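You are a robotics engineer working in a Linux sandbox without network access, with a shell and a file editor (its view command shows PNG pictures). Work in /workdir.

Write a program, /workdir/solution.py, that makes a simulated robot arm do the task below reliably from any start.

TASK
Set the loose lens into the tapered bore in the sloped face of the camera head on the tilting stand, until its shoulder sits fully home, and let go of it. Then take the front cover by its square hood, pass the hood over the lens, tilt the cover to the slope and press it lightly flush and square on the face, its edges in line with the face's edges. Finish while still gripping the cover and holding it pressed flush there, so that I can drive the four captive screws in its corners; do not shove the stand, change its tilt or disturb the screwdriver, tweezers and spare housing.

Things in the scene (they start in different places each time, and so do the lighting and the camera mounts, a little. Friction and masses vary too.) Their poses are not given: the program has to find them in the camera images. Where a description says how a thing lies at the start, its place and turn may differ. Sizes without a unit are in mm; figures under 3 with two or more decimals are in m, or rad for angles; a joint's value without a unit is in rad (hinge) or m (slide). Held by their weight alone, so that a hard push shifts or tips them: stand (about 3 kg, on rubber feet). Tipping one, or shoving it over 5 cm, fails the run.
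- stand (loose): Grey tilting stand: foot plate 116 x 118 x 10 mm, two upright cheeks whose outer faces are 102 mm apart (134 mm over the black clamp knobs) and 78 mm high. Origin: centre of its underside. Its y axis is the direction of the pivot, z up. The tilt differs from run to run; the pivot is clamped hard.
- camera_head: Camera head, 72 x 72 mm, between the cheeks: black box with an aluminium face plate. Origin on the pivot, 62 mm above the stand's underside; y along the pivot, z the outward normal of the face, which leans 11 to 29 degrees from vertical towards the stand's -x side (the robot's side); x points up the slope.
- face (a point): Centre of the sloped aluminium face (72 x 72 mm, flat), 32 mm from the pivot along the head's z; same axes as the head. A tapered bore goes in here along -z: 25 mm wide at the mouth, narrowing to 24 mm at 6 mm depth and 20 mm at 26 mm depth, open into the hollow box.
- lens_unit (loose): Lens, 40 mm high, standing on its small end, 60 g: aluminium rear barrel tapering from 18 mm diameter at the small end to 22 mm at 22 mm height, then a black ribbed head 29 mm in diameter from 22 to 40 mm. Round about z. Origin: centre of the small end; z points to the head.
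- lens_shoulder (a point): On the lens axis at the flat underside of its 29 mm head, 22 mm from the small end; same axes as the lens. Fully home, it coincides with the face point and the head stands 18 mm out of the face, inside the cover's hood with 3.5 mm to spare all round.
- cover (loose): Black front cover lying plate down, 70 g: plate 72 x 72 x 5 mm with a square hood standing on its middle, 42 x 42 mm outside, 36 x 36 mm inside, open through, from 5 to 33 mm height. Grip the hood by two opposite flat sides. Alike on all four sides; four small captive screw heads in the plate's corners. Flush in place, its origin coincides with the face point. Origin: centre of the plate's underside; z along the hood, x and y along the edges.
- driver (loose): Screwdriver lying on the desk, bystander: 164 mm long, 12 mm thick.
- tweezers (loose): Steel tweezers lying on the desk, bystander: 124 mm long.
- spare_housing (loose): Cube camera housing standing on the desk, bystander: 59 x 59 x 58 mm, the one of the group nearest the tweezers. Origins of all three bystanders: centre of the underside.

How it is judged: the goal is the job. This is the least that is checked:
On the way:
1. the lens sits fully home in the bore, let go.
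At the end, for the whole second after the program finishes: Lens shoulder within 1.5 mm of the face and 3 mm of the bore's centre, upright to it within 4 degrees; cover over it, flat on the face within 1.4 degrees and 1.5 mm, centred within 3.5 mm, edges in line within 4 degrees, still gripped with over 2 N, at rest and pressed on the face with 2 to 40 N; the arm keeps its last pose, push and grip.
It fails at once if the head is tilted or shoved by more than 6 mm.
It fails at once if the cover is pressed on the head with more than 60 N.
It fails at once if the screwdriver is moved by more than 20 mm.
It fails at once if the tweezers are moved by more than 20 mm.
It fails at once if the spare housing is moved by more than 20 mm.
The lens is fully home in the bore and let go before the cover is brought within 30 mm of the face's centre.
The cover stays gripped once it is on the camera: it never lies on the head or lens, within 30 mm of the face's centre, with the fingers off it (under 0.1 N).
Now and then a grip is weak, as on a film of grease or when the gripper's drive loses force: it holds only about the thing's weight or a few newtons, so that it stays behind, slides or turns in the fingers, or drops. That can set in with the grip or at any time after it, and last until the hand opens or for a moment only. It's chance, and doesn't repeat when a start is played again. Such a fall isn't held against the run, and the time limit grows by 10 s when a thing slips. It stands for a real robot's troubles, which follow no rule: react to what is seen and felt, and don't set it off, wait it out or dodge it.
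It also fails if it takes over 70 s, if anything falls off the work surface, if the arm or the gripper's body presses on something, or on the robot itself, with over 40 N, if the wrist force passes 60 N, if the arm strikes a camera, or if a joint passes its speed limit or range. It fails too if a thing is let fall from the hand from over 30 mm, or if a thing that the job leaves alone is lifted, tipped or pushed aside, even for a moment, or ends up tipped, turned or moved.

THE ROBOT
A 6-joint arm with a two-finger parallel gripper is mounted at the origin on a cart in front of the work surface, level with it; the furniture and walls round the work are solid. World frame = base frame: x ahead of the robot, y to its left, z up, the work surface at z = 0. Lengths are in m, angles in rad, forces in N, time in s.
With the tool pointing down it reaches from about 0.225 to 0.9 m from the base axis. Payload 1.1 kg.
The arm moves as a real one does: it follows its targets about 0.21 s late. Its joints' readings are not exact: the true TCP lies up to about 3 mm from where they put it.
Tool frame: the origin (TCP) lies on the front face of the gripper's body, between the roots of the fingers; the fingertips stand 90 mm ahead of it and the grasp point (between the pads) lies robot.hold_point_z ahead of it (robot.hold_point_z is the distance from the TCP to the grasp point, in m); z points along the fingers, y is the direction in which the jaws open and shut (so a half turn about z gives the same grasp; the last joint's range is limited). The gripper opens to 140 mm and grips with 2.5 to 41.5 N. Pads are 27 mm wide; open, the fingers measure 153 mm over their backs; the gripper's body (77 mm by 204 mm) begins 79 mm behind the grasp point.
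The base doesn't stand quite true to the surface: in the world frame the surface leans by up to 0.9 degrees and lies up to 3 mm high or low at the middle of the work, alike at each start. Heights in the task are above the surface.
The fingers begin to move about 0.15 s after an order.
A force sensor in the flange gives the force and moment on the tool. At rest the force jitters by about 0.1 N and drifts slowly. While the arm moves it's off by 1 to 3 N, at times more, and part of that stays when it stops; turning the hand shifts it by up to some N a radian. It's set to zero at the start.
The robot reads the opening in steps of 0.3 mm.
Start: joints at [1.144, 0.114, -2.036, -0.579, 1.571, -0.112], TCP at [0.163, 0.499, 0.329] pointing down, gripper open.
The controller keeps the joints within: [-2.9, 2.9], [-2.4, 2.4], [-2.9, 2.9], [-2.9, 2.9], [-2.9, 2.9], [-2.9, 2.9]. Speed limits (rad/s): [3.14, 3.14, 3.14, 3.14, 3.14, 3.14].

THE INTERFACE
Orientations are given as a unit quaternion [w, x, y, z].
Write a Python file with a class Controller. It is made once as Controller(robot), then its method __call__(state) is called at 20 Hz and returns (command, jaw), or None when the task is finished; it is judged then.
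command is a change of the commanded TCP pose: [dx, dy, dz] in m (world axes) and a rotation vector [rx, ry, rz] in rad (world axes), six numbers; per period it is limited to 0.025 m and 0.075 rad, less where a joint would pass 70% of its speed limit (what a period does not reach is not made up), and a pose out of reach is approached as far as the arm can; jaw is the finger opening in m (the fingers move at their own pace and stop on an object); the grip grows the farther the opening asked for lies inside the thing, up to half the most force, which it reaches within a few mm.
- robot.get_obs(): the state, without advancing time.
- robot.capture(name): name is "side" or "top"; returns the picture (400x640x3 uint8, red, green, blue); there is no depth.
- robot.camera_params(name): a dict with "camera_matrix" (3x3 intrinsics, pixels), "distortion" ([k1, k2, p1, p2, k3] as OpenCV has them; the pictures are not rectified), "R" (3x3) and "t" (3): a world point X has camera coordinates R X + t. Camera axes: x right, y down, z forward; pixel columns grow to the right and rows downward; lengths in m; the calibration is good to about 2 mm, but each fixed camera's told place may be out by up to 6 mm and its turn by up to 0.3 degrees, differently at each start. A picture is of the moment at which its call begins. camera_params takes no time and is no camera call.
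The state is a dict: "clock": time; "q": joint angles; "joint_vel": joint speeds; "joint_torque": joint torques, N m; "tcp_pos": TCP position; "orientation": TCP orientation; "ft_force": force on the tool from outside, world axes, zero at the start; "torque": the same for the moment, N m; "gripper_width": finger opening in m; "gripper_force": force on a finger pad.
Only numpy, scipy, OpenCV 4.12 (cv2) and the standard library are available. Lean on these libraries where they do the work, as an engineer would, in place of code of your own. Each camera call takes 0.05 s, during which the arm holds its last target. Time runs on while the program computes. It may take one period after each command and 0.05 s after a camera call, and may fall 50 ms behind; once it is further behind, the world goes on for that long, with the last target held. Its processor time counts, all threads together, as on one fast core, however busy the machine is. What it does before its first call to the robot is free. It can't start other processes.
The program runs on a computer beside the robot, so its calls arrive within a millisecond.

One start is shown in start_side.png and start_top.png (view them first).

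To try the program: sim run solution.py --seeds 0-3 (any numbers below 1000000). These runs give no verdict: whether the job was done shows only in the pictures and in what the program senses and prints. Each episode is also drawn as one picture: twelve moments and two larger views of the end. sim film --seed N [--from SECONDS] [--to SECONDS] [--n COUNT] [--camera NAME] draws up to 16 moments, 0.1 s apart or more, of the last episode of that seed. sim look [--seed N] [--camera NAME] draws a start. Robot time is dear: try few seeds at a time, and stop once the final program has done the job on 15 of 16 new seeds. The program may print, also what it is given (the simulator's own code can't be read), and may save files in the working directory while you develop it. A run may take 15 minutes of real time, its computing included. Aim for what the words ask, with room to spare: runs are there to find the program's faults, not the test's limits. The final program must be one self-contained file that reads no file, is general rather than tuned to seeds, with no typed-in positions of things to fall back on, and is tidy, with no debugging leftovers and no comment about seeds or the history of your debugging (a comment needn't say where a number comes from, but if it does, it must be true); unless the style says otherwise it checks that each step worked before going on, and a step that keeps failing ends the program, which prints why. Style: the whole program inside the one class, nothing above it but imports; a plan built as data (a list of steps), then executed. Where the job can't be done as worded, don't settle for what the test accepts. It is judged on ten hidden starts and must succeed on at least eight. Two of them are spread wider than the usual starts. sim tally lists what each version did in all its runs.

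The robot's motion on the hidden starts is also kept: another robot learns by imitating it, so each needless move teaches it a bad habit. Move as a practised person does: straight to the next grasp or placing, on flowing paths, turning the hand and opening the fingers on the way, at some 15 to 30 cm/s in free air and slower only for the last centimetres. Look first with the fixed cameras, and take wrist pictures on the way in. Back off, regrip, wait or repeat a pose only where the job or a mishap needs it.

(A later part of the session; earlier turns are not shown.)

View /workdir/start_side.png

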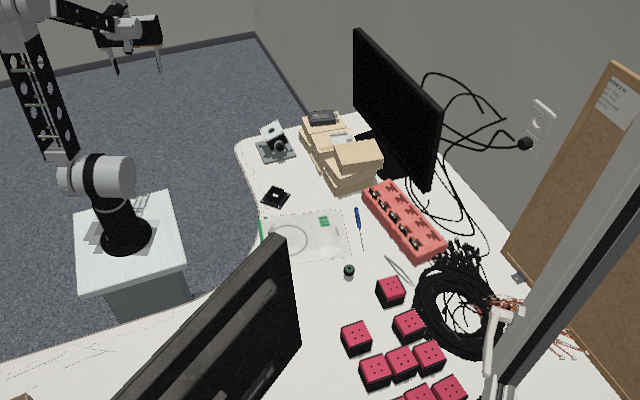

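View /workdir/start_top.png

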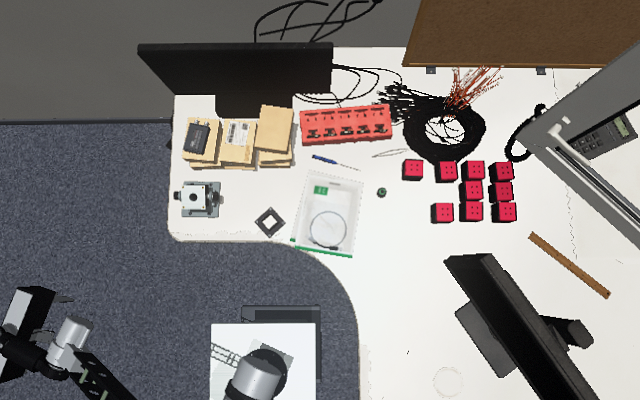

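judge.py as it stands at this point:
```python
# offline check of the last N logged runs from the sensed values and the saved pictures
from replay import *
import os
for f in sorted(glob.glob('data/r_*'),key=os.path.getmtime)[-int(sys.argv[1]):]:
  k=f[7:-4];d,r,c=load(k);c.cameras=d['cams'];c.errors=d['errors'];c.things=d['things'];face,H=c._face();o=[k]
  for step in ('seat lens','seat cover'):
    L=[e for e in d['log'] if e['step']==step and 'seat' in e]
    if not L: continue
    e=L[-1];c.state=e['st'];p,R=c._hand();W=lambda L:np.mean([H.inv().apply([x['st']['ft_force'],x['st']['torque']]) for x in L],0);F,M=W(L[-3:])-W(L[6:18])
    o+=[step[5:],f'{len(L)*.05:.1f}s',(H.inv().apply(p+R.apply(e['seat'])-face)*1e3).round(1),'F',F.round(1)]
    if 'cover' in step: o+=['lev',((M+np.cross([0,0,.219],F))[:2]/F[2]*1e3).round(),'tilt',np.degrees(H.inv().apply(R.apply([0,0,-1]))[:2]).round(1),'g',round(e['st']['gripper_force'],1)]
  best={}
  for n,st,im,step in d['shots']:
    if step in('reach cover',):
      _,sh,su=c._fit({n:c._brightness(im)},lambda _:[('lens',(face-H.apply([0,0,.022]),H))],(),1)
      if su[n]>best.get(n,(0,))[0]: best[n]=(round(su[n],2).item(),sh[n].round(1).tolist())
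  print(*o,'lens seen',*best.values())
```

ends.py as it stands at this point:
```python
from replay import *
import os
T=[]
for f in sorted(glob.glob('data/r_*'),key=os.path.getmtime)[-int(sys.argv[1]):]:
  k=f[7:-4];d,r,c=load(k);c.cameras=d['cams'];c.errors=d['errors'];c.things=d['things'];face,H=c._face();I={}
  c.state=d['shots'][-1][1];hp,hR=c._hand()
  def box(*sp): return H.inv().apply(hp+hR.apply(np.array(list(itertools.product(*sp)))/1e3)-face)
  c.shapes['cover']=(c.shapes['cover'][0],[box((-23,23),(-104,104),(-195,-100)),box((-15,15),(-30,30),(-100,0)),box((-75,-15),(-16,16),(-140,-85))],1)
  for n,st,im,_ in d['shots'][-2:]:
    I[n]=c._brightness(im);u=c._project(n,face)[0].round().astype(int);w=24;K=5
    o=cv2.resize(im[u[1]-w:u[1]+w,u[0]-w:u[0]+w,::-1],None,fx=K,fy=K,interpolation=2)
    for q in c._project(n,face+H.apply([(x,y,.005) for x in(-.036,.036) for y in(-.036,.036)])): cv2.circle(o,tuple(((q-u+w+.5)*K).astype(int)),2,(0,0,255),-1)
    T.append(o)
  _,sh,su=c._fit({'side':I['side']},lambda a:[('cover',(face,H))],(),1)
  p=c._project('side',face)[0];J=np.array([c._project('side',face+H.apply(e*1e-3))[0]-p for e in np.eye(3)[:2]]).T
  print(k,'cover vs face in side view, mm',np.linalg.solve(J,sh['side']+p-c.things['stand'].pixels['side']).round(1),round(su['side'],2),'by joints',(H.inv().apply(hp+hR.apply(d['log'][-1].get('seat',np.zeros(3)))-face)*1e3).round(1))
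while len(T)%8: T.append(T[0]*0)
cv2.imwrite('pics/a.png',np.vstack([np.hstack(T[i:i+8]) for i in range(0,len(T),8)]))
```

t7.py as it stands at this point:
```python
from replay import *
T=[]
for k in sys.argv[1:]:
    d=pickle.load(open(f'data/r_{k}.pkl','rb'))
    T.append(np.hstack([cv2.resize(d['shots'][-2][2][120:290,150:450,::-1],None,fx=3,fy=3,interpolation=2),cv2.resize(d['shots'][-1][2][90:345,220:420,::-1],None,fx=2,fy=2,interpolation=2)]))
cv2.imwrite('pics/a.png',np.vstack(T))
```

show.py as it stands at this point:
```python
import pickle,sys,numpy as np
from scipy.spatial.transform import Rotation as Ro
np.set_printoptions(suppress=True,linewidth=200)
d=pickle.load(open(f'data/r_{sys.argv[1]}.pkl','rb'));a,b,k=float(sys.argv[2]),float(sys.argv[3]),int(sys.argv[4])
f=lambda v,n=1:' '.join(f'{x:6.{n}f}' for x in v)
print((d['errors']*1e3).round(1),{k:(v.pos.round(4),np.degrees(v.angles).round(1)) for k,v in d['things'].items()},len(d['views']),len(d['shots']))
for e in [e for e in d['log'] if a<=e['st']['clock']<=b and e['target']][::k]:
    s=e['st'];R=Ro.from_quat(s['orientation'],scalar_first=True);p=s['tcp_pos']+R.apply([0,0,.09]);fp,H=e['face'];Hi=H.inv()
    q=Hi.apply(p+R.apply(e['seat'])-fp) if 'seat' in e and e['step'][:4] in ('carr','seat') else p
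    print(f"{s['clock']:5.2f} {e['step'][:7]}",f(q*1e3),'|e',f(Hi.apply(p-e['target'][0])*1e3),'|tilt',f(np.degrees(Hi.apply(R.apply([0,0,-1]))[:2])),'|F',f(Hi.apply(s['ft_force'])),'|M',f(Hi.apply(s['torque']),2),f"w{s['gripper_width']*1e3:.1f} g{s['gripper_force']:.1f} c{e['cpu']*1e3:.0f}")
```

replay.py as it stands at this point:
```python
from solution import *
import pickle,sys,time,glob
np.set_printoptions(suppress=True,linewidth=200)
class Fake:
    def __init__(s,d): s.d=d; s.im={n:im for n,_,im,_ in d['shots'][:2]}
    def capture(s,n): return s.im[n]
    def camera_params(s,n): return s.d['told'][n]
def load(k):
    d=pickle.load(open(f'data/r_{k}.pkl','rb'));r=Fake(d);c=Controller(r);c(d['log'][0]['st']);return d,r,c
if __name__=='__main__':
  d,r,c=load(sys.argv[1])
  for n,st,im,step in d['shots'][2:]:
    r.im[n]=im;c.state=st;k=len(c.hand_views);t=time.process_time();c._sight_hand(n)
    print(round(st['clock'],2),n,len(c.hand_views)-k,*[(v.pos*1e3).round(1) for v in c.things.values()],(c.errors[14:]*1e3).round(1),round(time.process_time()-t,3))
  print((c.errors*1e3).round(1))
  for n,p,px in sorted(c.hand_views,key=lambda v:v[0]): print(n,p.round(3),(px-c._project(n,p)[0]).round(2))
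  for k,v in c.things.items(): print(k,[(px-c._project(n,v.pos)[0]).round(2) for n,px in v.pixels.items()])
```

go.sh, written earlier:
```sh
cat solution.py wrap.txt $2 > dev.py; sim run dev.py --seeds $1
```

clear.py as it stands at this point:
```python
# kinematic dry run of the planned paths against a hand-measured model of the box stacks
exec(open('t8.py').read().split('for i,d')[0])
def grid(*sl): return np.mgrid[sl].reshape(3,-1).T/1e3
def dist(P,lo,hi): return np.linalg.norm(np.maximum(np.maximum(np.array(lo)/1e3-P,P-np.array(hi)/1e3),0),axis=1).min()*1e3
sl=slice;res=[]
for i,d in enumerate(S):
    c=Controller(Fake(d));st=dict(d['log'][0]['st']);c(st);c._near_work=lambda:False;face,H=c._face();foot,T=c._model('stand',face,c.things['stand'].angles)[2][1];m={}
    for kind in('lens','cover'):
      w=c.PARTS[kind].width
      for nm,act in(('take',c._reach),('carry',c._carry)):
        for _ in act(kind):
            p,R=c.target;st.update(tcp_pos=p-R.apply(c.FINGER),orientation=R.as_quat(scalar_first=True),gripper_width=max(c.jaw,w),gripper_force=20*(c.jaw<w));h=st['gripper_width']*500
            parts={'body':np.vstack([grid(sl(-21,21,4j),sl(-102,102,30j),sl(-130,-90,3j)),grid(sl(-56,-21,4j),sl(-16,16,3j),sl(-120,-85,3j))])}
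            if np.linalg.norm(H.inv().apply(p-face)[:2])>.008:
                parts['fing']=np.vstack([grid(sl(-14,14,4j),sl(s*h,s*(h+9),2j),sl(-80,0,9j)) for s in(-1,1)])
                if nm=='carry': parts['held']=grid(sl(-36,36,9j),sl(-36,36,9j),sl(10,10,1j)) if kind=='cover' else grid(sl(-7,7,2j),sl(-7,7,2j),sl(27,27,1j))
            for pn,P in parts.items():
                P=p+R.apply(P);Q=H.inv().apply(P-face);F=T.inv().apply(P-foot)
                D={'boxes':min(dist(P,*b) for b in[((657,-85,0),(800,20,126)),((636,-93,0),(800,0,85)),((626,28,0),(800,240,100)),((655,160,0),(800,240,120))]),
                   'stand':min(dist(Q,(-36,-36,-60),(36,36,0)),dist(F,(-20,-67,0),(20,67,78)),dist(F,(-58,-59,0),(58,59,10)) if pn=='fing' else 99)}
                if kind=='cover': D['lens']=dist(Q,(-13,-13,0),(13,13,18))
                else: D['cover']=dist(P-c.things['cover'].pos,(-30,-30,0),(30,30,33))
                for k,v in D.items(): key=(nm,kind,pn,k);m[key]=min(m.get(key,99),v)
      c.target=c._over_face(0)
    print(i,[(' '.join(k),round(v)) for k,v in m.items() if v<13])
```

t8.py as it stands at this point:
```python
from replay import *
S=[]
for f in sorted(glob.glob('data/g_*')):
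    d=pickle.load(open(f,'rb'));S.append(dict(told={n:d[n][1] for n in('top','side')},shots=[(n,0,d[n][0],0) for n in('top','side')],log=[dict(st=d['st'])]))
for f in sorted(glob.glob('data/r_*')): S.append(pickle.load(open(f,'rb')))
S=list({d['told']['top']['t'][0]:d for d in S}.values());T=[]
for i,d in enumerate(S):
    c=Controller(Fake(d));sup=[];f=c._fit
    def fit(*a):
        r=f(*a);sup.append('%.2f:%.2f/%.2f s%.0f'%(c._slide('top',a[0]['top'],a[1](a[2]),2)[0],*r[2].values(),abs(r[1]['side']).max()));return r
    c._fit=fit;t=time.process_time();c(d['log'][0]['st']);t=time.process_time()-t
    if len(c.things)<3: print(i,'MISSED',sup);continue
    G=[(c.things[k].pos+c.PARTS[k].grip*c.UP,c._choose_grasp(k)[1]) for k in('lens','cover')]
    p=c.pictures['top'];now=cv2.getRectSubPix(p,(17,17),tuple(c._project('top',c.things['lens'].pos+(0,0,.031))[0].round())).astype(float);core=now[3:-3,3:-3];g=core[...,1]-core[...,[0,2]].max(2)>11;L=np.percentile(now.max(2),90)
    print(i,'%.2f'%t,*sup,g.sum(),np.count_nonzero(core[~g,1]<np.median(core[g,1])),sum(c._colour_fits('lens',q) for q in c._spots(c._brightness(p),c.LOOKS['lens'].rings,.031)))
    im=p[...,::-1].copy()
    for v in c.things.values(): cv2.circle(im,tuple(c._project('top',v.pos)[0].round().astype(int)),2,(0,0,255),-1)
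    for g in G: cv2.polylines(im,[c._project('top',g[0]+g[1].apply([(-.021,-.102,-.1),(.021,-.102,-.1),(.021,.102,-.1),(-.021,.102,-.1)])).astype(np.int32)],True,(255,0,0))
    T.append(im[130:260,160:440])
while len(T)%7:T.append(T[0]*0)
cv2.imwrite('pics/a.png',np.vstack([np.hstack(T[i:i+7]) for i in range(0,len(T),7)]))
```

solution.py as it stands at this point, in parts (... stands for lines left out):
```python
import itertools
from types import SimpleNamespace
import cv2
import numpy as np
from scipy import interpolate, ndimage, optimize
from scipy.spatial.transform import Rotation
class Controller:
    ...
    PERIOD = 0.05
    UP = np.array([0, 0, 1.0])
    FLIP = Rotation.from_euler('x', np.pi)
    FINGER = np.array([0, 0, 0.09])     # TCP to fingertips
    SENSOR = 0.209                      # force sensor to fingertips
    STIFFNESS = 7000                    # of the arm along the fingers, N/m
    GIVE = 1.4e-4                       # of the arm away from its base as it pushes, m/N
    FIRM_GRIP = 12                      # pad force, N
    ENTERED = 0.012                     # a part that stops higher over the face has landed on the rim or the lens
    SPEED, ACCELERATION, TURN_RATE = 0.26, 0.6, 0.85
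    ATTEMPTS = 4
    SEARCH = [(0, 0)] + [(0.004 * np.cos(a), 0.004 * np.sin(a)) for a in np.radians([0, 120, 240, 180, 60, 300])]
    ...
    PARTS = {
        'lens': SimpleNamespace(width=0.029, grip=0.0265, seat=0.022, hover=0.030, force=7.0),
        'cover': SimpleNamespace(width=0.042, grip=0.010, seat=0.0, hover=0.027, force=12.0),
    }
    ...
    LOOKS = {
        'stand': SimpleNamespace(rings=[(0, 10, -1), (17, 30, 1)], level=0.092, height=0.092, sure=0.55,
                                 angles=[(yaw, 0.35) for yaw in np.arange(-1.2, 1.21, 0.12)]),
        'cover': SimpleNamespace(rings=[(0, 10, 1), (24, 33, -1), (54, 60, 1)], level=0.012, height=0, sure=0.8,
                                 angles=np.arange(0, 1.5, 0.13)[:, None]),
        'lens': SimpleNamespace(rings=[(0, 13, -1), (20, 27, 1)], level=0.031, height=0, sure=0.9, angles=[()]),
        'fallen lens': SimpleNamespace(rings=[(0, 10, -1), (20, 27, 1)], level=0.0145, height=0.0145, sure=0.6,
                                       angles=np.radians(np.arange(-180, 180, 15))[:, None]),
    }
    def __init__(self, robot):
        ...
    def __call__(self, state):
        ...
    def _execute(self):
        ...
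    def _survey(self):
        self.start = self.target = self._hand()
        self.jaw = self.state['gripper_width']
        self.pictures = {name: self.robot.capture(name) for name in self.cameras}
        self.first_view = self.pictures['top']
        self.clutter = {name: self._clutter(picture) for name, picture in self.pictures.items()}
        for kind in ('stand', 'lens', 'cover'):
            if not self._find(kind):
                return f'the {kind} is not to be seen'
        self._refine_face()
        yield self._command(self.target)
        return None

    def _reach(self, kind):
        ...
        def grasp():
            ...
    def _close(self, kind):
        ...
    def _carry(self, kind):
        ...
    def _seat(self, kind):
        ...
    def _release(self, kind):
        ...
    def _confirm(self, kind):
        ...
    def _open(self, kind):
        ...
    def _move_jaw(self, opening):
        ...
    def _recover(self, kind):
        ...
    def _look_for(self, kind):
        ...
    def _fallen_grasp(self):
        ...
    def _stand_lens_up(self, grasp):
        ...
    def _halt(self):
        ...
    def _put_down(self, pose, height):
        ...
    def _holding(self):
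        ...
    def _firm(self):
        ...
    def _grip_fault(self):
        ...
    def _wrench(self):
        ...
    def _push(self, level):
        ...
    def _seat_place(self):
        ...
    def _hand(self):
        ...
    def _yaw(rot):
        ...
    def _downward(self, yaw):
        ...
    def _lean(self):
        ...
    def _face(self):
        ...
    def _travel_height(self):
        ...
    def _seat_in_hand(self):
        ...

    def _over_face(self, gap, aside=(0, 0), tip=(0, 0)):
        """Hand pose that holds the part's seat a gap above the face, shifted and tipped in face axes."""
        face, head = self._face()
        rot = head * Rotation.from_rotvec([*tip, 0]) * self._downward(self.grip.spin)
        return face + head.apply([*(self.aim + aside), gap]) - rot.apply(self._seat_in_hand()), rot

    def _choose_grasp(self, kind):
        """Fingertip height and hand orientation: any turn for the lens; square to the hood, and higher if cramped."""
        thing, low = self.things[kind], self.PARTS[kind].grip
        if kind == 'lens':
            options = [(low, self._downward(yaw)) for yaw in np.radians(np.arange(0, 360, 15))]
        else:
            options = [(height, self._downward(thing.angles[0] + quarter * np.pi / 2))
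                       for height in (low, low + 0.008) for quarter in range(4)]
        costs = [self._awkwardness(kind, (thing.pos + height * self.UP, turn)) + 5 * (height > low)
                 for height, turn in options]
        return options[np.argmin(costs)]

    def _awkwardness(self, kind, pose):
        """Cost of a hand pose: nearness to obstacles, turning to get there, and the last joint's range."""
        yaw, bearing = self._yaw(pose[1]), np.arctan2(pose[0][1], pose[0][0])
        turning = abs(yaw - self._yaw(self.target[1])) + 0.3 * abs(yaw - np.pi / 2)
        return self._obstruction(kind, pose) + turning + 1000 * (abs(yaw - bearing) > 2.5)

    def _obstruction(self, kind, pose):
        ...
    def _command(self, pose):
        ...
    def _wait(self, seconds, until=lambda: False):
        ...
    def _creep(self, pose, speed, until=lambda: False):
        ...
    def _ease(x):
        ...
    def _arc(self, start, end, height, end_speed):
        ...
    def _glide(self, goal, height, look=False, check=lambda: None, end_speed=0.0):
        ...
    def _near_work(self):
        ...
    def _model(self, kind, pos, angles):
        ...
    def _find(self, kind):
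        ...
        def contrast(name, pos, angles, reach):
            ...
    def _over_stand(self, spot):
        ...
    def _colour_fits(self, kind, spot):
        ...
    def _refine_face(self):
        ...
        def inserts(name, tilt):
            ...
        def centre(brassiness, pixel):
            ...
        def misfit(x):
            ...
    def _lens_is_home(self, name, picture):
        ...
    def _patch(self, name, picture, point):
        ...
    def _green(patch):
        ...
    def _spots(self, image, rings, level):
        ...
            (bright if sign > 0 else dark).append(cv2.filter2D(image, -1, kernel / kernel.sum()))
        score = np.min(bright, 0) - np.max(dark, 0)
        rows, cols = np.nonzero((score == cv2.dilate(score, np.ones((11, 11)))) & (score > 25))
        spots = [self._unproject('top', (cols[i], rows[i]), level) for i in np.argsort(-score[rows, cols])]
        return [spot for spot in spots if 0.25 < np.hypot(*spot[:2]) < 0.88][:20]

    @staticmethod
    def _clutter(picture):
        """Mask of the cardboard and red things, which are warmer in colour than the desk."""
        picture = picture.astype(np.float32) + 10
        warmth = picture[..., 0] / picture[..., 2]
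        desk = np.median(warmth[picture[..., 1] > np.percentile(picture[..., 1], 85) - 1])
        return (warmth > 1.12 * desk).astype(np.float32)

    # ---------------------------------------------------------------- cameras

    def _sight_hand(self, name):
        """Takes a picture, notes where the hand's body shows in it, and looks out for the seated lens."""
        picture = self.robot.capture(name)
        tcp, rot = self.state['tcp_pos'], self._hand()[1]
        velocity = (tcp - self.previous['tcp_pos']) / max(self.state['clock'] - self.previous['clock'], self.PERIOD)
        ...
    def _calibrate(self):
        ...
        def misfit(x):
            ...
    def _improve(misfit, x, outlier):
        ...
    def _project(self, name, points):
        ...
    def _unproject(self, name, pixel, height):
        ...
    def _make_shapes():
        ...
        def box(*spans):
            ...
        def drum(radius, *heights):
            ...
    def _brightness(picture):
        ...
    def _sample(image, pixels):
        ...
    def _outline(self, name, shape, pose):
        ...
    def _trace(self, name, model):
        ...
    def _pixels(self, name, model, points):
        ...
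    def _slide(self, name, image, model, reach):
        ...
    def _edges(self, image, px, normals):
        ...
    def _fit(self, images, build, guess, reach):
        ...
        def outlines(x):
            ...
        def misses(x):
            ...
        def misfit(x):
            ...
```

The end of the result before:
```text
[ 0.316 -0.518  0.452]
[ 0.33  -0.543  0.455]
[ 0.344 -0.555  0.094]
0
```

```bash
cd /workdir; python3 - <<'E'
t=open('clear.py').read()
t=t.replace("                if kind=='cover': D['lens']","                D['monitor']=dist(Rotation.from_euler('z',-35.5,degrees=True).apply(P-(.326,-.524,0)),(-600,-32,85),(0,0,455))\n                if kind=='cover': D['lens']")
t=t.replace("      c.target=c._over_face(0)","      c.target=c._over_face(0);q6=np.arctan2(face[1],face[0])-.11-c.things['stand'].angles[0]-c.grip.spin;m[('q6 margin deg',kind)]=np.degrees(2.9-abs(q6))")
open('clear.py','w').write(t)
E
echo before; python3 clear.py | grep -e monitor -e q6
python3 - <<'E'
s=open('solution.py').read()
a=s.index('        """Mask of the cardboard');b=s.index("    # ---------------------------------------------------------------- cameras")
s=s[:a]+'''        """Mask of the cardboard and red things, warmer than the desk, and of monitors: large, dark and smooth."""
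        picture = picture.astype(np.float32) + 10
        warmth, grey = picture[..., 0] / picture[..., 2], picture.mean(2)
        light = np.percentile(grey, 85)
        warm = warmth > 1.12 * np.median(warmth[grey > light - 1])
        grain = cv2.blur(abs(grey - cv2.medianBlur(grey, 5)), (7, 7))
        dark = (grey < 0.2 * light) | ((grey < 0.5 * light) & (grain < 1.5))
        large = cv2.morphologyEx(dark.astype(np.uint8), cv2.MORPH_OPEN, np.ones((11, 11)))
        return np.maximum(warm, cv2.dilate(large, np.ones((13, 13))) * (grey < 0.5 * light)).astype(np.float32)

'''+s[b:]
open('solution.py','w').write(s)
E
echo after; python3 clear.py | grep -v '\[\]'
cat > t11.py <<'E'
exec(open('t8.py').read().split('for i,d')[0])
T=[]
for d in S[:70]:
    o=[]
    for _,_,im,_ in d['shots'][:2]:
        m=Controller._clutter(im)>0;v=im[...,::-1].copy();v[m]=(255,0,255);o.append(cv2.resize(v[90:370,150:530] if not o else v[90:370,150:450],None,fx=.4,fy=.4,interpolation=3))
    T.append(np.hstack(o))
cv2.imwrite('pics/a.png',np.vstack([np.hstack(T[i:i+7]) for i in range(0,70,7)]))
E
python3 t11.py
```

View /workdir/pics/a.png

```text
before
after
Traceback (most recent call last):
  File "/workdir/clear.py", line 11, in <module>
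    for _ in act(kind):
             ~~~^^^^^^
  File "/workdir/solution.py", line 142, in _carry
    self.grip.spin = spin if kind == 'lens' else np.round(spin / (np.pi / 2)) * np.pi / 2
    ^^^^^^^^^^^^^^
AttributeError: 'NoneType' object has no attribute 'spin' and no __dict__ for setting new attributes
Traceback (most recent call last):
  File "/workdir/clear.py", line 11, in <module>
    for _ in act(kind):
             ~~~^^^^^^
  File "/workdir/solution.py", line 142, in _carry
    self.grip.spin = spin if kind == 'lens' else np.round(spin / (np.pi / 2)) * np.pi / 2
    ^^^^^^^^^^^^^^
AttributeError: 'NoneType' object has no attribute 'spin' and no __dict__ for setting new attributes
```

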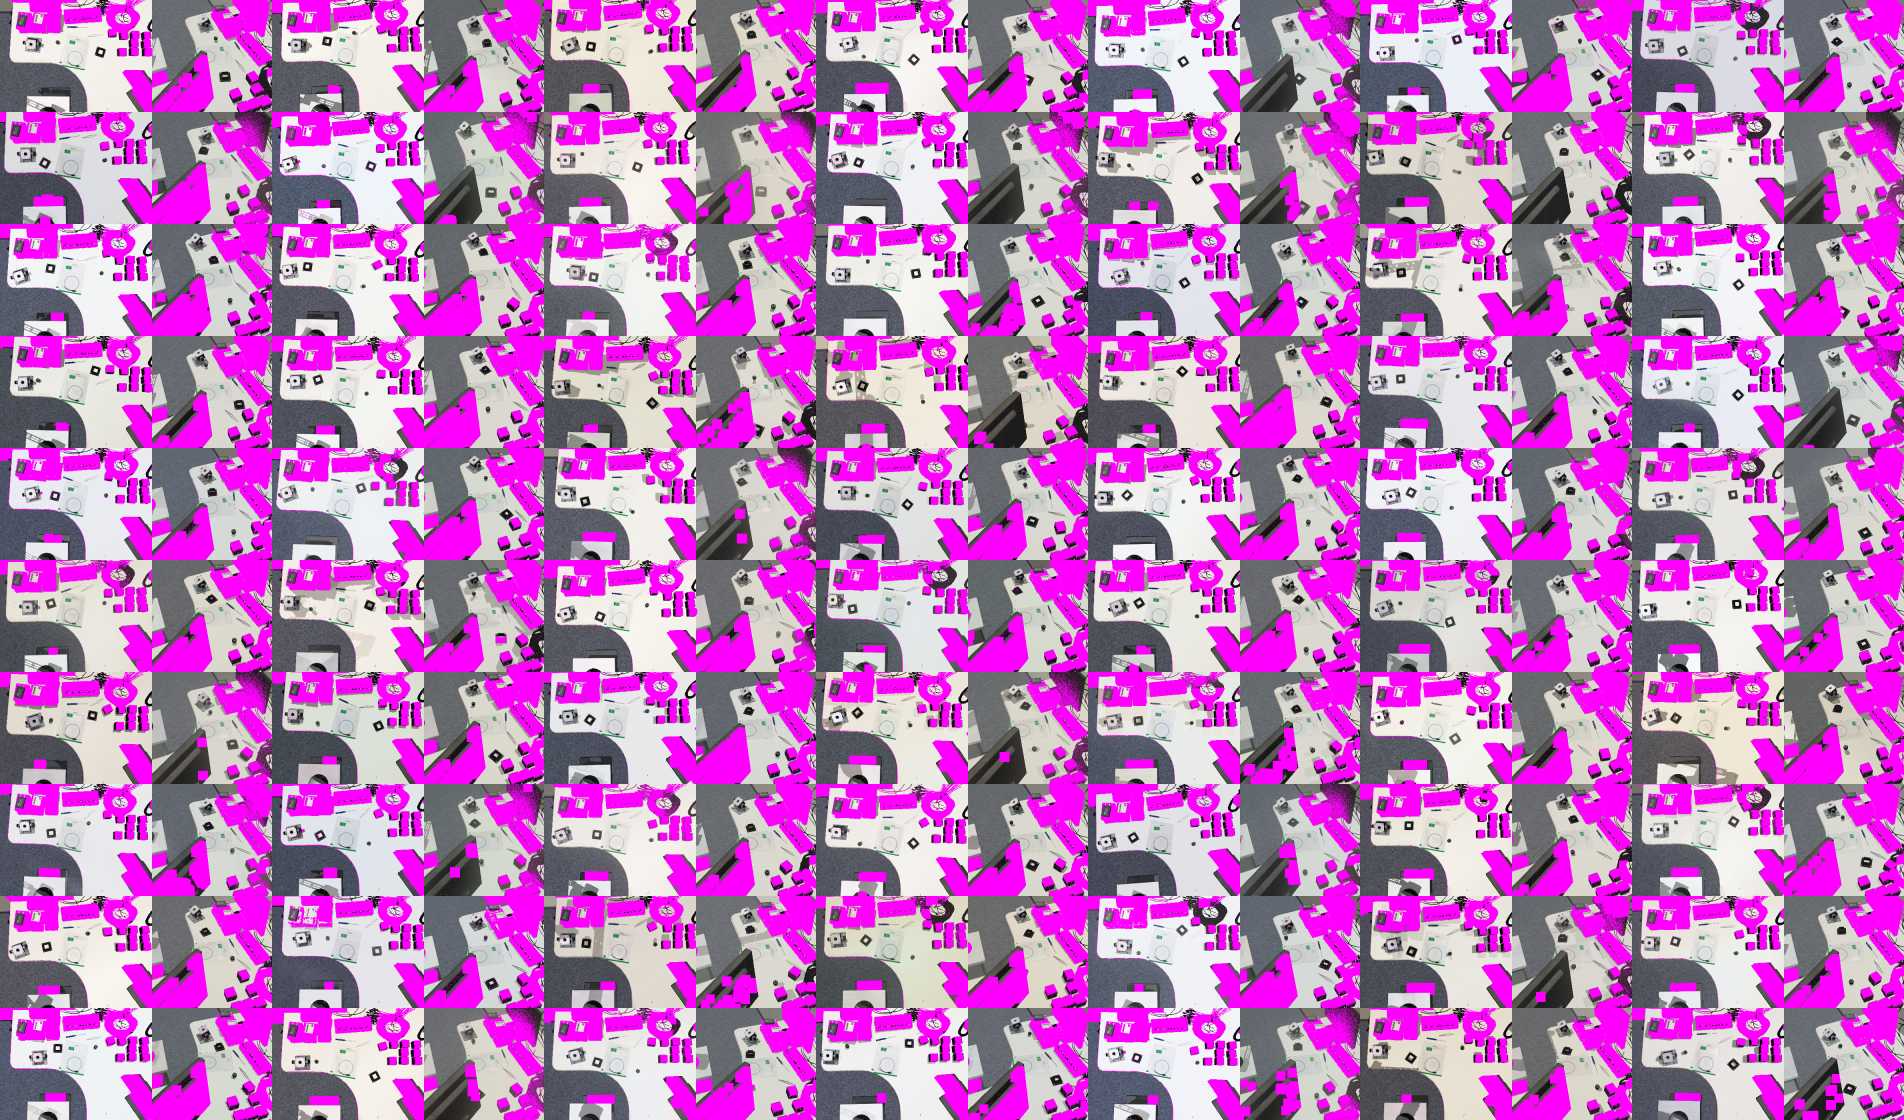

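```bash
cd /workdir; python3 - <<'E'
s=open('solution.py').read()
def rep(a,b):
    global s
    assert a in s,a
    s=s.replace(a,b)
rep("def _clutter(picture)","def _clutter(name, picture)");rep("self._clutter(picture)","self._clutter(name, picture)")
rep("monitors: large, dark and smooth.","monitors, large and dark.")
rep("""        grain = cv2.blur(abs(grey - cv2.medianBlur(grey, 5)), (7, 7))
        dark = (grey < 0.2 * light) | ((grey < 0.5 * light) & (grain < 1.5))
""","""        dark = grey < 0.5 * light
        if name == 'top':       # one view is enough to rule out the grainy carpet
            dark &= (grey < 0.2 * light) | (cv2.blur(abs(grey - cv2.medianBlur(grey, 5)), (7, 7)) < 1.5)
""")
open('solution.py','w').write(s)
t=open('clear.py').read()
t=t.replace("        for _ in act(kind):","        if nm=='carry': c.jaw=w-.012;c.grip=SimpleNamespace(kind=kind,pose=c.target,spin=0);st.update(gripper_width=w,gripper_force=20)\n        for _ in act(kind):")
open('clear.py','w').write(t)
E
python3 clear.py | grep -v '\[\]'
```

```text
0 [('take cover fing lens', 13)]
15 [('take cover body stand', 7), ('carry cover body stand', 8)]
17 [('take cover fing lens', 13)]
23 [('take cover body monitor', 10), ('carry cover body monitor', 10)]
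25 [('take cover fing lens', 12)]
29 [('take cover fing lens', 13)]
66 [('take cover fing lens', 13)]
72 [('take cover fing lens', 12)]
78 [('take cover body boxes', 1), ('carry cover body boxes', 2)]
```

```bash
cd /workdir; cat > t12.py <<'E'
exec(open('t8.py').read().split('for i,d')[0])
for i in (78,15,23,11,45,22):
    d=S[i];c=Controller(Fake(d));c(d['log'][0]['st']);t=c.things['cover'];print(i,t.pos.round(3),c.things['stand'].pos.round(3))
    for h in(.01,.018): print([(round(np.degrees(c._yaw(R))),round(c._obstruction('cover',(t.pos+h*c.UP,R)))) for R in [c._downward(t.angles[0]+q*np.pi/2) for q in range(4)]])
E
python3 t12.py
```

```text
78 [0.545 0.015 0.001] [0.503 0.234 0.093]
[(48, 56), (138, 49), (-132, 57), (-42, 47)]
[(48, 61), (138, 52), (-132, 63), (-42, 51)]
15 [0.557 0.087 0.   ] [0.507 0.222 0.094]
[(85, 121), (175, 54), (-95, 133), (-5, 24)]
[(85, 123), (175, 43), (-95, 123), (-5, 12)]
23 [ 0.379 -0.485 -0.002] [0.476 0.219 0.093]
[(46, 5), (136, 40), (-134, 5), (-44, 40)]
[(46, 3), (136, 45), (-134, 3), (-44, 45)]
11 [ 0.386 -0.474 -0.002] [0.516 0.231 0.096]
[(34, 6), (124, 20), (-146, 6), (-56, 20)]
[(34, 2), (124, 24), (-146, 2), (-56, 24)]
45 [0.547 0.032 0.001] [0.493 0.168 0.093]
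[(42, 48), (132, 68), (-138, 52), (-48, 66)]
[(42, 55), (132, 73), (-138, 61), (-48, 71)]
22 [0.558 0.01  0.002] [0.528 0.167 0.094]
[(20, 28), (110, 112), (-160, 54), (-70, 112)]
[(20, 25), (110, 117), (-160, 53), (-70, 116)]
```

```bash
cd /workdir; python3 - <<'E'
s=open('solution.py').read()
a=s.index("    def _choose_grasp(");b=s.index("    def _awkwardness")
s=s[:a]+'''    def _choose_grasp(self, kind):
        """Fingertip height and hand orientation: any turn for the lens; square to the hood, and higher if cramped."""
        thing, height = self.things[kind], self.PARTS[kind].grip
        yaws = np.radians(np.arange(0, 360, 15)) if kind == 'lens' else thing.angles[0] + np.arange(4) * np.pi / 2
        best = min(((thing.pos + height * self.UP, self._downward(yaw)) for yaw in yaws),
                   key=lambda pose: self._awkwardness(kind, pose))
        if kind == 'cover' and self._obstruction(kind, best) > 10:
            height += 0.009
        return height, best[1]

'''+s[b:]
open('solution.py','w').write(s)
E
python3 clear.py | grep -v -e '\[\]' -e 'fing lens'; md5sum solution.py; bash go.sh 300-307 | grep -v -e printed -e drawn; python3 judge.py 8; python3 ends.py 8
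```

View /workdir/pics/a.png

```text
15 [('take cover body stand', 8), ('carry cover body stand', 9)]
23 [('take cover body monitor', 10), ('carry cover body monitor', 10)]
78 [('take cover body boxes', 10), ('carry cover body boxes', 11)]
6fd93cff399e7255c8ed7d2562204a0b  solution.py
seed 300: ran (3.56 s, 1.76 s of it while the program computed)
  peaks (forces smoothed over 0.04 s; joint_speed as a share of its limit): {'wrist_N': 0.02, 'joint_speed': 0.0}
    0.0 s, survey: the stand is not to be seen
    0.0 s, survey: the stand is not to be seen
    0.0 s, survey: the stand is not to be seen
    0.0 s, survey: the stand is not to be seen
    Giving up: "survey" failed 4 times.
    log 150903
seed 301: ran (18.35 s, 0.25 s of it while the program computed)
  peaks (forces smoothed over 0.04 s; joint_speed as a share of its limit): {'wrist_N': 14.51, 'joint_speed': 0.35}
    Holding the cover flush over the lens, gripped with 21 N.
    log 141168
seed 302: ran (19.27 s, 0.17 s of it while the program computed)
  peaks (forces smoothed over 0.04 s; joint_speed as a share of its limit): {'wrist_N': 10.46, 'joint_speed': 0.3}
    Holding the cover flush over the lens, gripped with 21 N.
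    log 178467
seed 303: ran (18.48 s, 0.13 s of it while the program computed)
  peaks (forces smoothed over 0.04 s; joint_speed as a share of its limit): {'wrist_N': 13.5, 'joint_speed': 0.35}
    Holding the cover flush over the lens, gripped with 21 N.
    log 160348
seed 304: ran (18.67 s, 0.22 s of it while the program computed)
  peaks (forces smoothed over 0.04 s; joint_speed as a share of its limit): {'wrist_N': 14.73, 'joint_speed': 0.26}
    Holding the cover flush over the lens, gripped with 21 N.
    log 172260
seed 305: ran (22.79 s, 0.14 s of it while the program computed)
  peaks (forces smoothed over 0.04 s; joint_speed as a share of its limit): {'wrist_N': 27.91, 'joint_speed': 0.26}
    8.8 s, reach cover: the hand met something on the way
    Holding the cover flush over the lens, gripped with 21 N.
    log 184269
seed 306: ran (18.0 s, 0.15 s of it while the program computed)
  peaks (forces smoothed over 0.04 s; joint_speed as a share of its limit): {'wrist_N': 14.12, 'joint_speed': 0.34}
    Holding the cover flush over the lens, gripped with 21 N.
    log 190070
seed 307: ran (18.41 s, 0.21 s of it while the program computed)
  peaks (forces smoothed over 0.04 s; joint_speed as a share of its limit): {'wrist_N': 15.19, 'joint_speed': 0.26}
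    Holding the cover flush over the lens, gripped with 21 N.
    log 167832
8 run
0.0 s, survey: the stand is not to be seen
0.0 s, survey: the stand is not to be seen
0.0 s, survey: the stand is not to be seen
0.0 s, survey: the stand is not to be seen
Giving up: "survey" failed 4 times.
0.0 s, survey: the stand is not to be seen
0.0 s, survey: the stand is not to be seen
0.0 s, survey: the stand is not to be seen
0.0 s, survey: the stand is not to be seen
Giving up: "survey" failed 4 times.
Traceback (most recent call last):
  File "/workdir/judge.py", line 5, in <module>
    k=f[7:-4];d,r,c=load(k);c.cameras=d['cams'];c.errors=d['errors'];c.things=d['things'];face,H=c._face();o=[k]
                                                                                                 ~~~~~~~^^
  File "/workdir/solution.py", line 354, in _face
    stand = self.things['stand']
            ~~~~~~~~~~~^^^^^^^^^
KeyError: 'stand'
Traceback (most recent call last):
  File "/workdir/ends.py", line 5, in <module>
    k=f[7:-4];d,r,c=load(k);c.cameras=d['cams'];c.errors=d['errors'];c.things=d['things'];face,H=c._face();I={}
                                                                                                 ~~~~~~~^^
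  File "/workdir/solution.py", line 354, in _face
    stand = self.things['stand']
            ~~~~~~~~~~~^^^^^^^^^
KeyError: 'stand'
```

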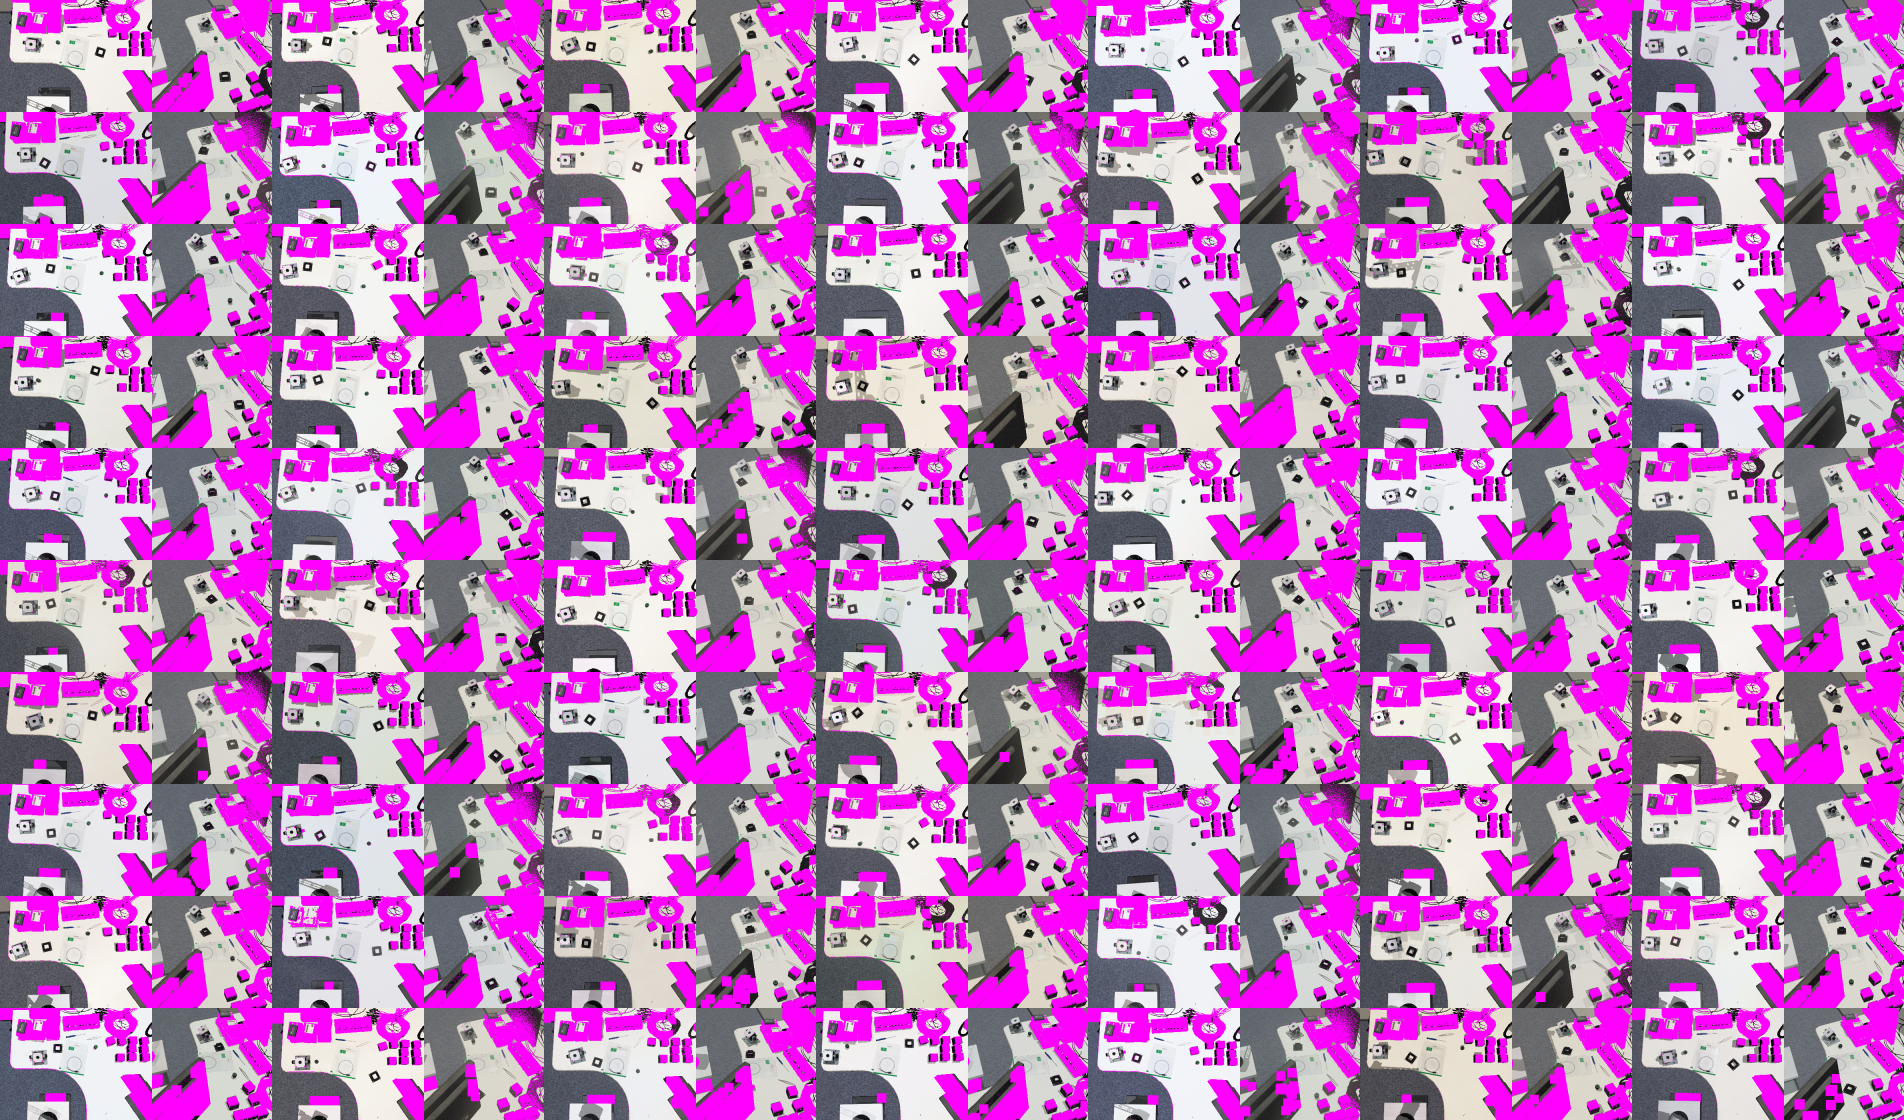

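```bash
cd /workdir; python3 t7.py 150903; python3 show.py 184269 7.4 9.4 1 | cut -c1-160; python3 - <<'E' | grep -v survey
from replay import *
d,r,c=load(150903);I=c._brightness(c.pictures['top']);L=c.LOOKS['stand']
for s in c._spots(I,L.rings,L.level): print(s.round(3),round(max(c._slide('top',I,c._model('stand',s,a),2)[0] for a in L.angles),2))
E
```

View /workdir/pics/a.png

```text
[-1.1 -2.4  3.2 -2.7 -2.7 -1.1 -0.2 -3.1 -1.8  3.2  3.8  3.  -3.6  1.8  0.4  1.8  6.5  0. ] {'stand': (array([0.4842, 0.2138, 0.0952]), array([ 9.9, 12.6])), 'l
 7.44 seat le   -0.8    0.5    1.8 |e   -0.5    0.6    2.2 |tilt    0.0    0.0 |F   -1.7    0.9    1.2 |M  -0.10   0.18  -0.03 w28.4 g4.1 c0
 7.49 seat le   -0.7    0.5    1.3 |e   -0.4    0.6    2.1 |tilt    0.0    0.0 |F   -1.9    0.9    1.0 |M  -0.12   0.19  -0.04 w28.4 g4.1 c0
 7.54 seat le   -0.7    0.6    0.7 |e   -0.4    0.6    1.9 |tilt    0.0    0.0 |F   -1.2    0.8    0.5 |M  -0.11   0.19  -0.03 w28.4 g4.1 c0
 7.59 seat le   -0.7    0.6    0.2 |e   -0.4    0.6    1.8 |tilt    0.0    0.0 |F   -1.5    0.3    1.2 |M  -0.10   0.19  -0.04 w28.4 g4.1 c0
 7.64 seat le   -0.7    0.5   -0.2 |e   -0.4    0.6    1.7 |tilt    0.0   -0.0 |F   -1.5    0.6    1.3 |M  -0.05   0.19  -0.04 w28.4 g4.1 c0
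 7.69 seat le   -0.6    0.5   -0.7 |e   -0.4    0.6    1.7 |tilt    0.0   -0.0 |F   -1.6    0.4    1.3 |M  -0.02   0.17  -0.02 w28.4 g4.1 c0
 7.74 seat le   -0.6    0.5   -1.1 |e   -0.3    0.6    1.7 |tilt    0.0   -0.0 |F   -1.4    0.8    0.9 |M   0.00   0.17  -0.02 w28.4 g4.1 c0
 7.79 seat le   -0.6    0.5   -1.5 |e   -0.3    0.5    1.7 |tilt    0.0   -0.0 |F   -1.6    0.8    1.1 |M   0.00   0.16  -0.03 w28.4 g4.1 c0
 7.84 seat le   -0.6    0.4   -1.9 |e   -0.3    0.5    1.7 |tilt    0.0   -0.0 |F   -1.8    0.7    2.7 |M   0.02   0.22  -0.03 w28.4 g5.2 c0
 7.89 seat le   -0.0    0.5   -2.0 |e    0.9    0.7    0.5 |tilt   -0.1   -0.0 |F   -1.7    0.6    4.5 |M   0.02   0.22  -0.03 w28.4 g4.7 c0
 7.94 seat le    0.5    0.5   -2.0 |e    1.4    0.7    0.5 |tilt   -0.1   -0.0 |F   -2.4    0.8    6.5 |M   0.06   0.24  -0.02 w28.4 g5.1 c0
 7.99 seat le    0.9    0.5   -2.0 |e    1.8    0.8    0.4 |tilt   -0.2   -0.1 |F   -2.4    0.8    7.5 |M   0.07   0.23  -0.03 w28.4 g4.9 c1
 8.04 release  484.6  214.4   98.6 |e    1.8    0.8    0.4 |tilt   -0.2   -0.1 |F   -2.2    0.6    6.7 |M   0.08   0.24  -0.02 w28.4 g4.3 c0
 8.09 release  484.6  214.4   98.6 |e    1.8    0.8    0.4 |tilt   -0.2   -0.1 |F   -2.0    0.9    6.8 |M   0.08   0.24  -0.03 w28.4 g4.2 c31
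 8.19 release  484.6  214.4   98.6 |e    1.9    0.8    0.4 |tilt   -0.2   -0.1 |F   -2.5    0.8    6.6 |M   0.09   0.21  -0.03 w28.4 g3.9 c47
 8.29 reach c  485.1  209.3   98.5 |e    1.4   -4.3   -0.6 |tilt   -0.3    0.8 |F   -9.4  -19.9   22.5 |M  -3.82   1.80   0.05 w41.8 g10.9 c8
 8.34 reach c  484.5  211.6   98.4 |e    1.3   -1.9   -2.6 |tilt   -0.2    0.1 |F   -2.4   -2.0    3.5 |M  -0.53   0.29  -0.04 w50.0 g1.7 c0
 8.39 reach c  484.6  211.1   98.4 |e    1.4   -1.8   -6.4 |tilt   -0.2    0.3 |F   -5.6   -7.9   10.2 |M  -1.51   1.01   0.04 w53.2 g4.7 c0
 8.44 reach c  484.6  210.6   98.4 |e    1.6   -0.9  -11.4 |tilt   -0.2    0.4 |F   -5.4   -9.2   10.3 |M  -1.81   1.02   0.05 w54.3 g5.0 c0
 8.49 reach c  483.7  212.2   98.4 |e    1.6    3.7  -17.2 |tilt   -0.0   -0.0 |F   -2.2    0.1   -0.9 |M  -0.01   0.23  -0.03 w59.5 g0.0 c0
 8.54 reach c  483.1  212.1   99.3 |e    2.9   11.7  -26.2 |tilt    0.1    0.0 |F   -1.3    0.5   -1.1 |M  -0.03   0.17  -0.03 w63.6 g0.0 c0
 8.59 reach c  482.2  211.8  101.6 |e    5.4   24.2  -33.5 |tilt    0.1   -0.0 |F   -1.4    1.4   -1.0 |M   0.00   0.17  -0.03 w65.2 g0.0 c29
 8.69 reach c  479.7  208.2  110.5 |e    6.6   31.9  -30.4 |tilt    0.1   -0.0 |F   -1.4    1.0    0.2 |M  -0.00   0.17  -0.03 w65.8 g0.0 c1
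 8.74 reach c  478.8  205.0  115.9 |e    8.9   40.5  -30.1 |tilt    0.0   -0.1 |F   -0.9    1.3   -0.0 |M   0.05   0.16  -0.02 w66.1 g0.0 c0
 8.79 reach c  477.5  199.8  121.2 |e   10.6   47.4  -29.0 |tilt    0.0   -0.1 |F   -1.5    1.3    0.3 |M   0.04   0.17  -0.04 w66.1 g0.0 c0
 8.84 recover  476.1  192.4  126.7 |e    5.3   23.3  -13.3 |tilt    0.0   -0.1 |F   -1.9    1.4   -0.7 |M   0.03   0.16  -0.03 w66.1 g0.0 c0
 8.89 recover  474.7  183.4  132.2 |e   -0.2   -2.4    2.5 |tilt    0.0   -0.1 |F   -1.2    0.7   -0.4 |M   0.02   0.16  -0.03 w66.1 g0.0 c0
 8.94 recover  473.7  174.5  137.2 |e   -2.9  -17.1   11.6 |tilt   -0.1   -0.0 |F   -2.1   -0.7    0.6 |M  -0.16   0.22  -0.04 w66.1 g0.0 c0
 8.99 recover  473.7  171.1  139.9 |e   -2.9  -20.5   14.3 |tilt   -0.2    0.0 |F   -2.0   -1.3    1.9 |M  -0.20   0.20  -0.03 w66.1 g0.0 c0
 9.04 recover  473.8  173.3  138.4 |e   -2.8  -18.4   12.8 |tilt   -0.2   -0.0 |F   -2.1   -0.8    1.8 |M  -0.10   0.19  -0.03 w66.1 g0.0 c0
 9.09 recover  474.1  178.1  134.6 |e   -2.5  -13.7    8.8 |tilt   -0.0   -0.1 |F   -1.4    1.0    0.7 |M  -0.02   0.17  -0.04 w66.1 g0.0 c0
 9.14 recover  474.2  182.9  130.5 |e   -2.5   -9.0    4.6 |tilt    0.2   -0.1 |F   -1.7    0.9   -0.4 |M   0.00   0.17  -0.03 w66.1 g0.0 c0
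 9.19 recover  474.2  186.5  127.5 |e   -2.6   -5.5    1.4 |tilt    0.3   -0.1 |F   -1.6    1.0   -0.2 |M   0.00   0.15  -0.03 w66.1 g0.0 c1
 9.24 recover  474.3  189.0  125.9 |e   -2.4   -3.1   -0.3 |tilt    0.4   -0.1 |F   -1.8    1.0    0.2 |M   0.01   0.16  -0.03 w66.1 g0.0 c0
 9.29 recover  474.6  190.5  125.3 |e   -2.0   -1.6   -0.9 |tilt    0.3   -0.1 |F   -2.1    0.5    0.1 |M  -0.01   0.17  -0.02 w66.1 g0.0 c28
 9.39 recover  475.2  192.0  125.7 |e   -1.1   -0.2   -1.7 |tilt    0.2   -0.1 |F   -1.5    0.8    0.1 |M  -0.00   0.17  -0.02 w66.1 g0.0 c28
[ 0.431 -0.045  0.092] 0.15
[ 0.484 -0.515  0.092] 0.18
[0.461 0.125 0.092] 0.24
[ 0.542 -0.173  0.092] 0.11
[ 0.372 -0.348  0.092] 0.19
[ 0.61  -0.619  0.092] 0.22
[ 0.545 -0.605  0.092] 0.14
[ 0.343 -0.367  0.092] 0.19
[ 0.575 -0.535  0.092] 0.11
[ 0.451 -0.513  0.092] 0.07
[ 0.538 -0.696  0.092] 0.17
[ 0.722 -0.155  0.092] 0.14
[ 0.401 -0.381  0.092] 0.31
[ 0.45  -0.701  0.092] 0.09
[ 0.369 -0.406  0.092] 0.28
[ 0.539 -0.457  0.092] 0.12
[ 0.74  -0.365  0.092] 0.2
[ 0.454 -0.602  0.092] 0.15
[ 0.322 -0.55   0.092] 0.07
[ 0.6   -0.533  0.092] 0.14
```

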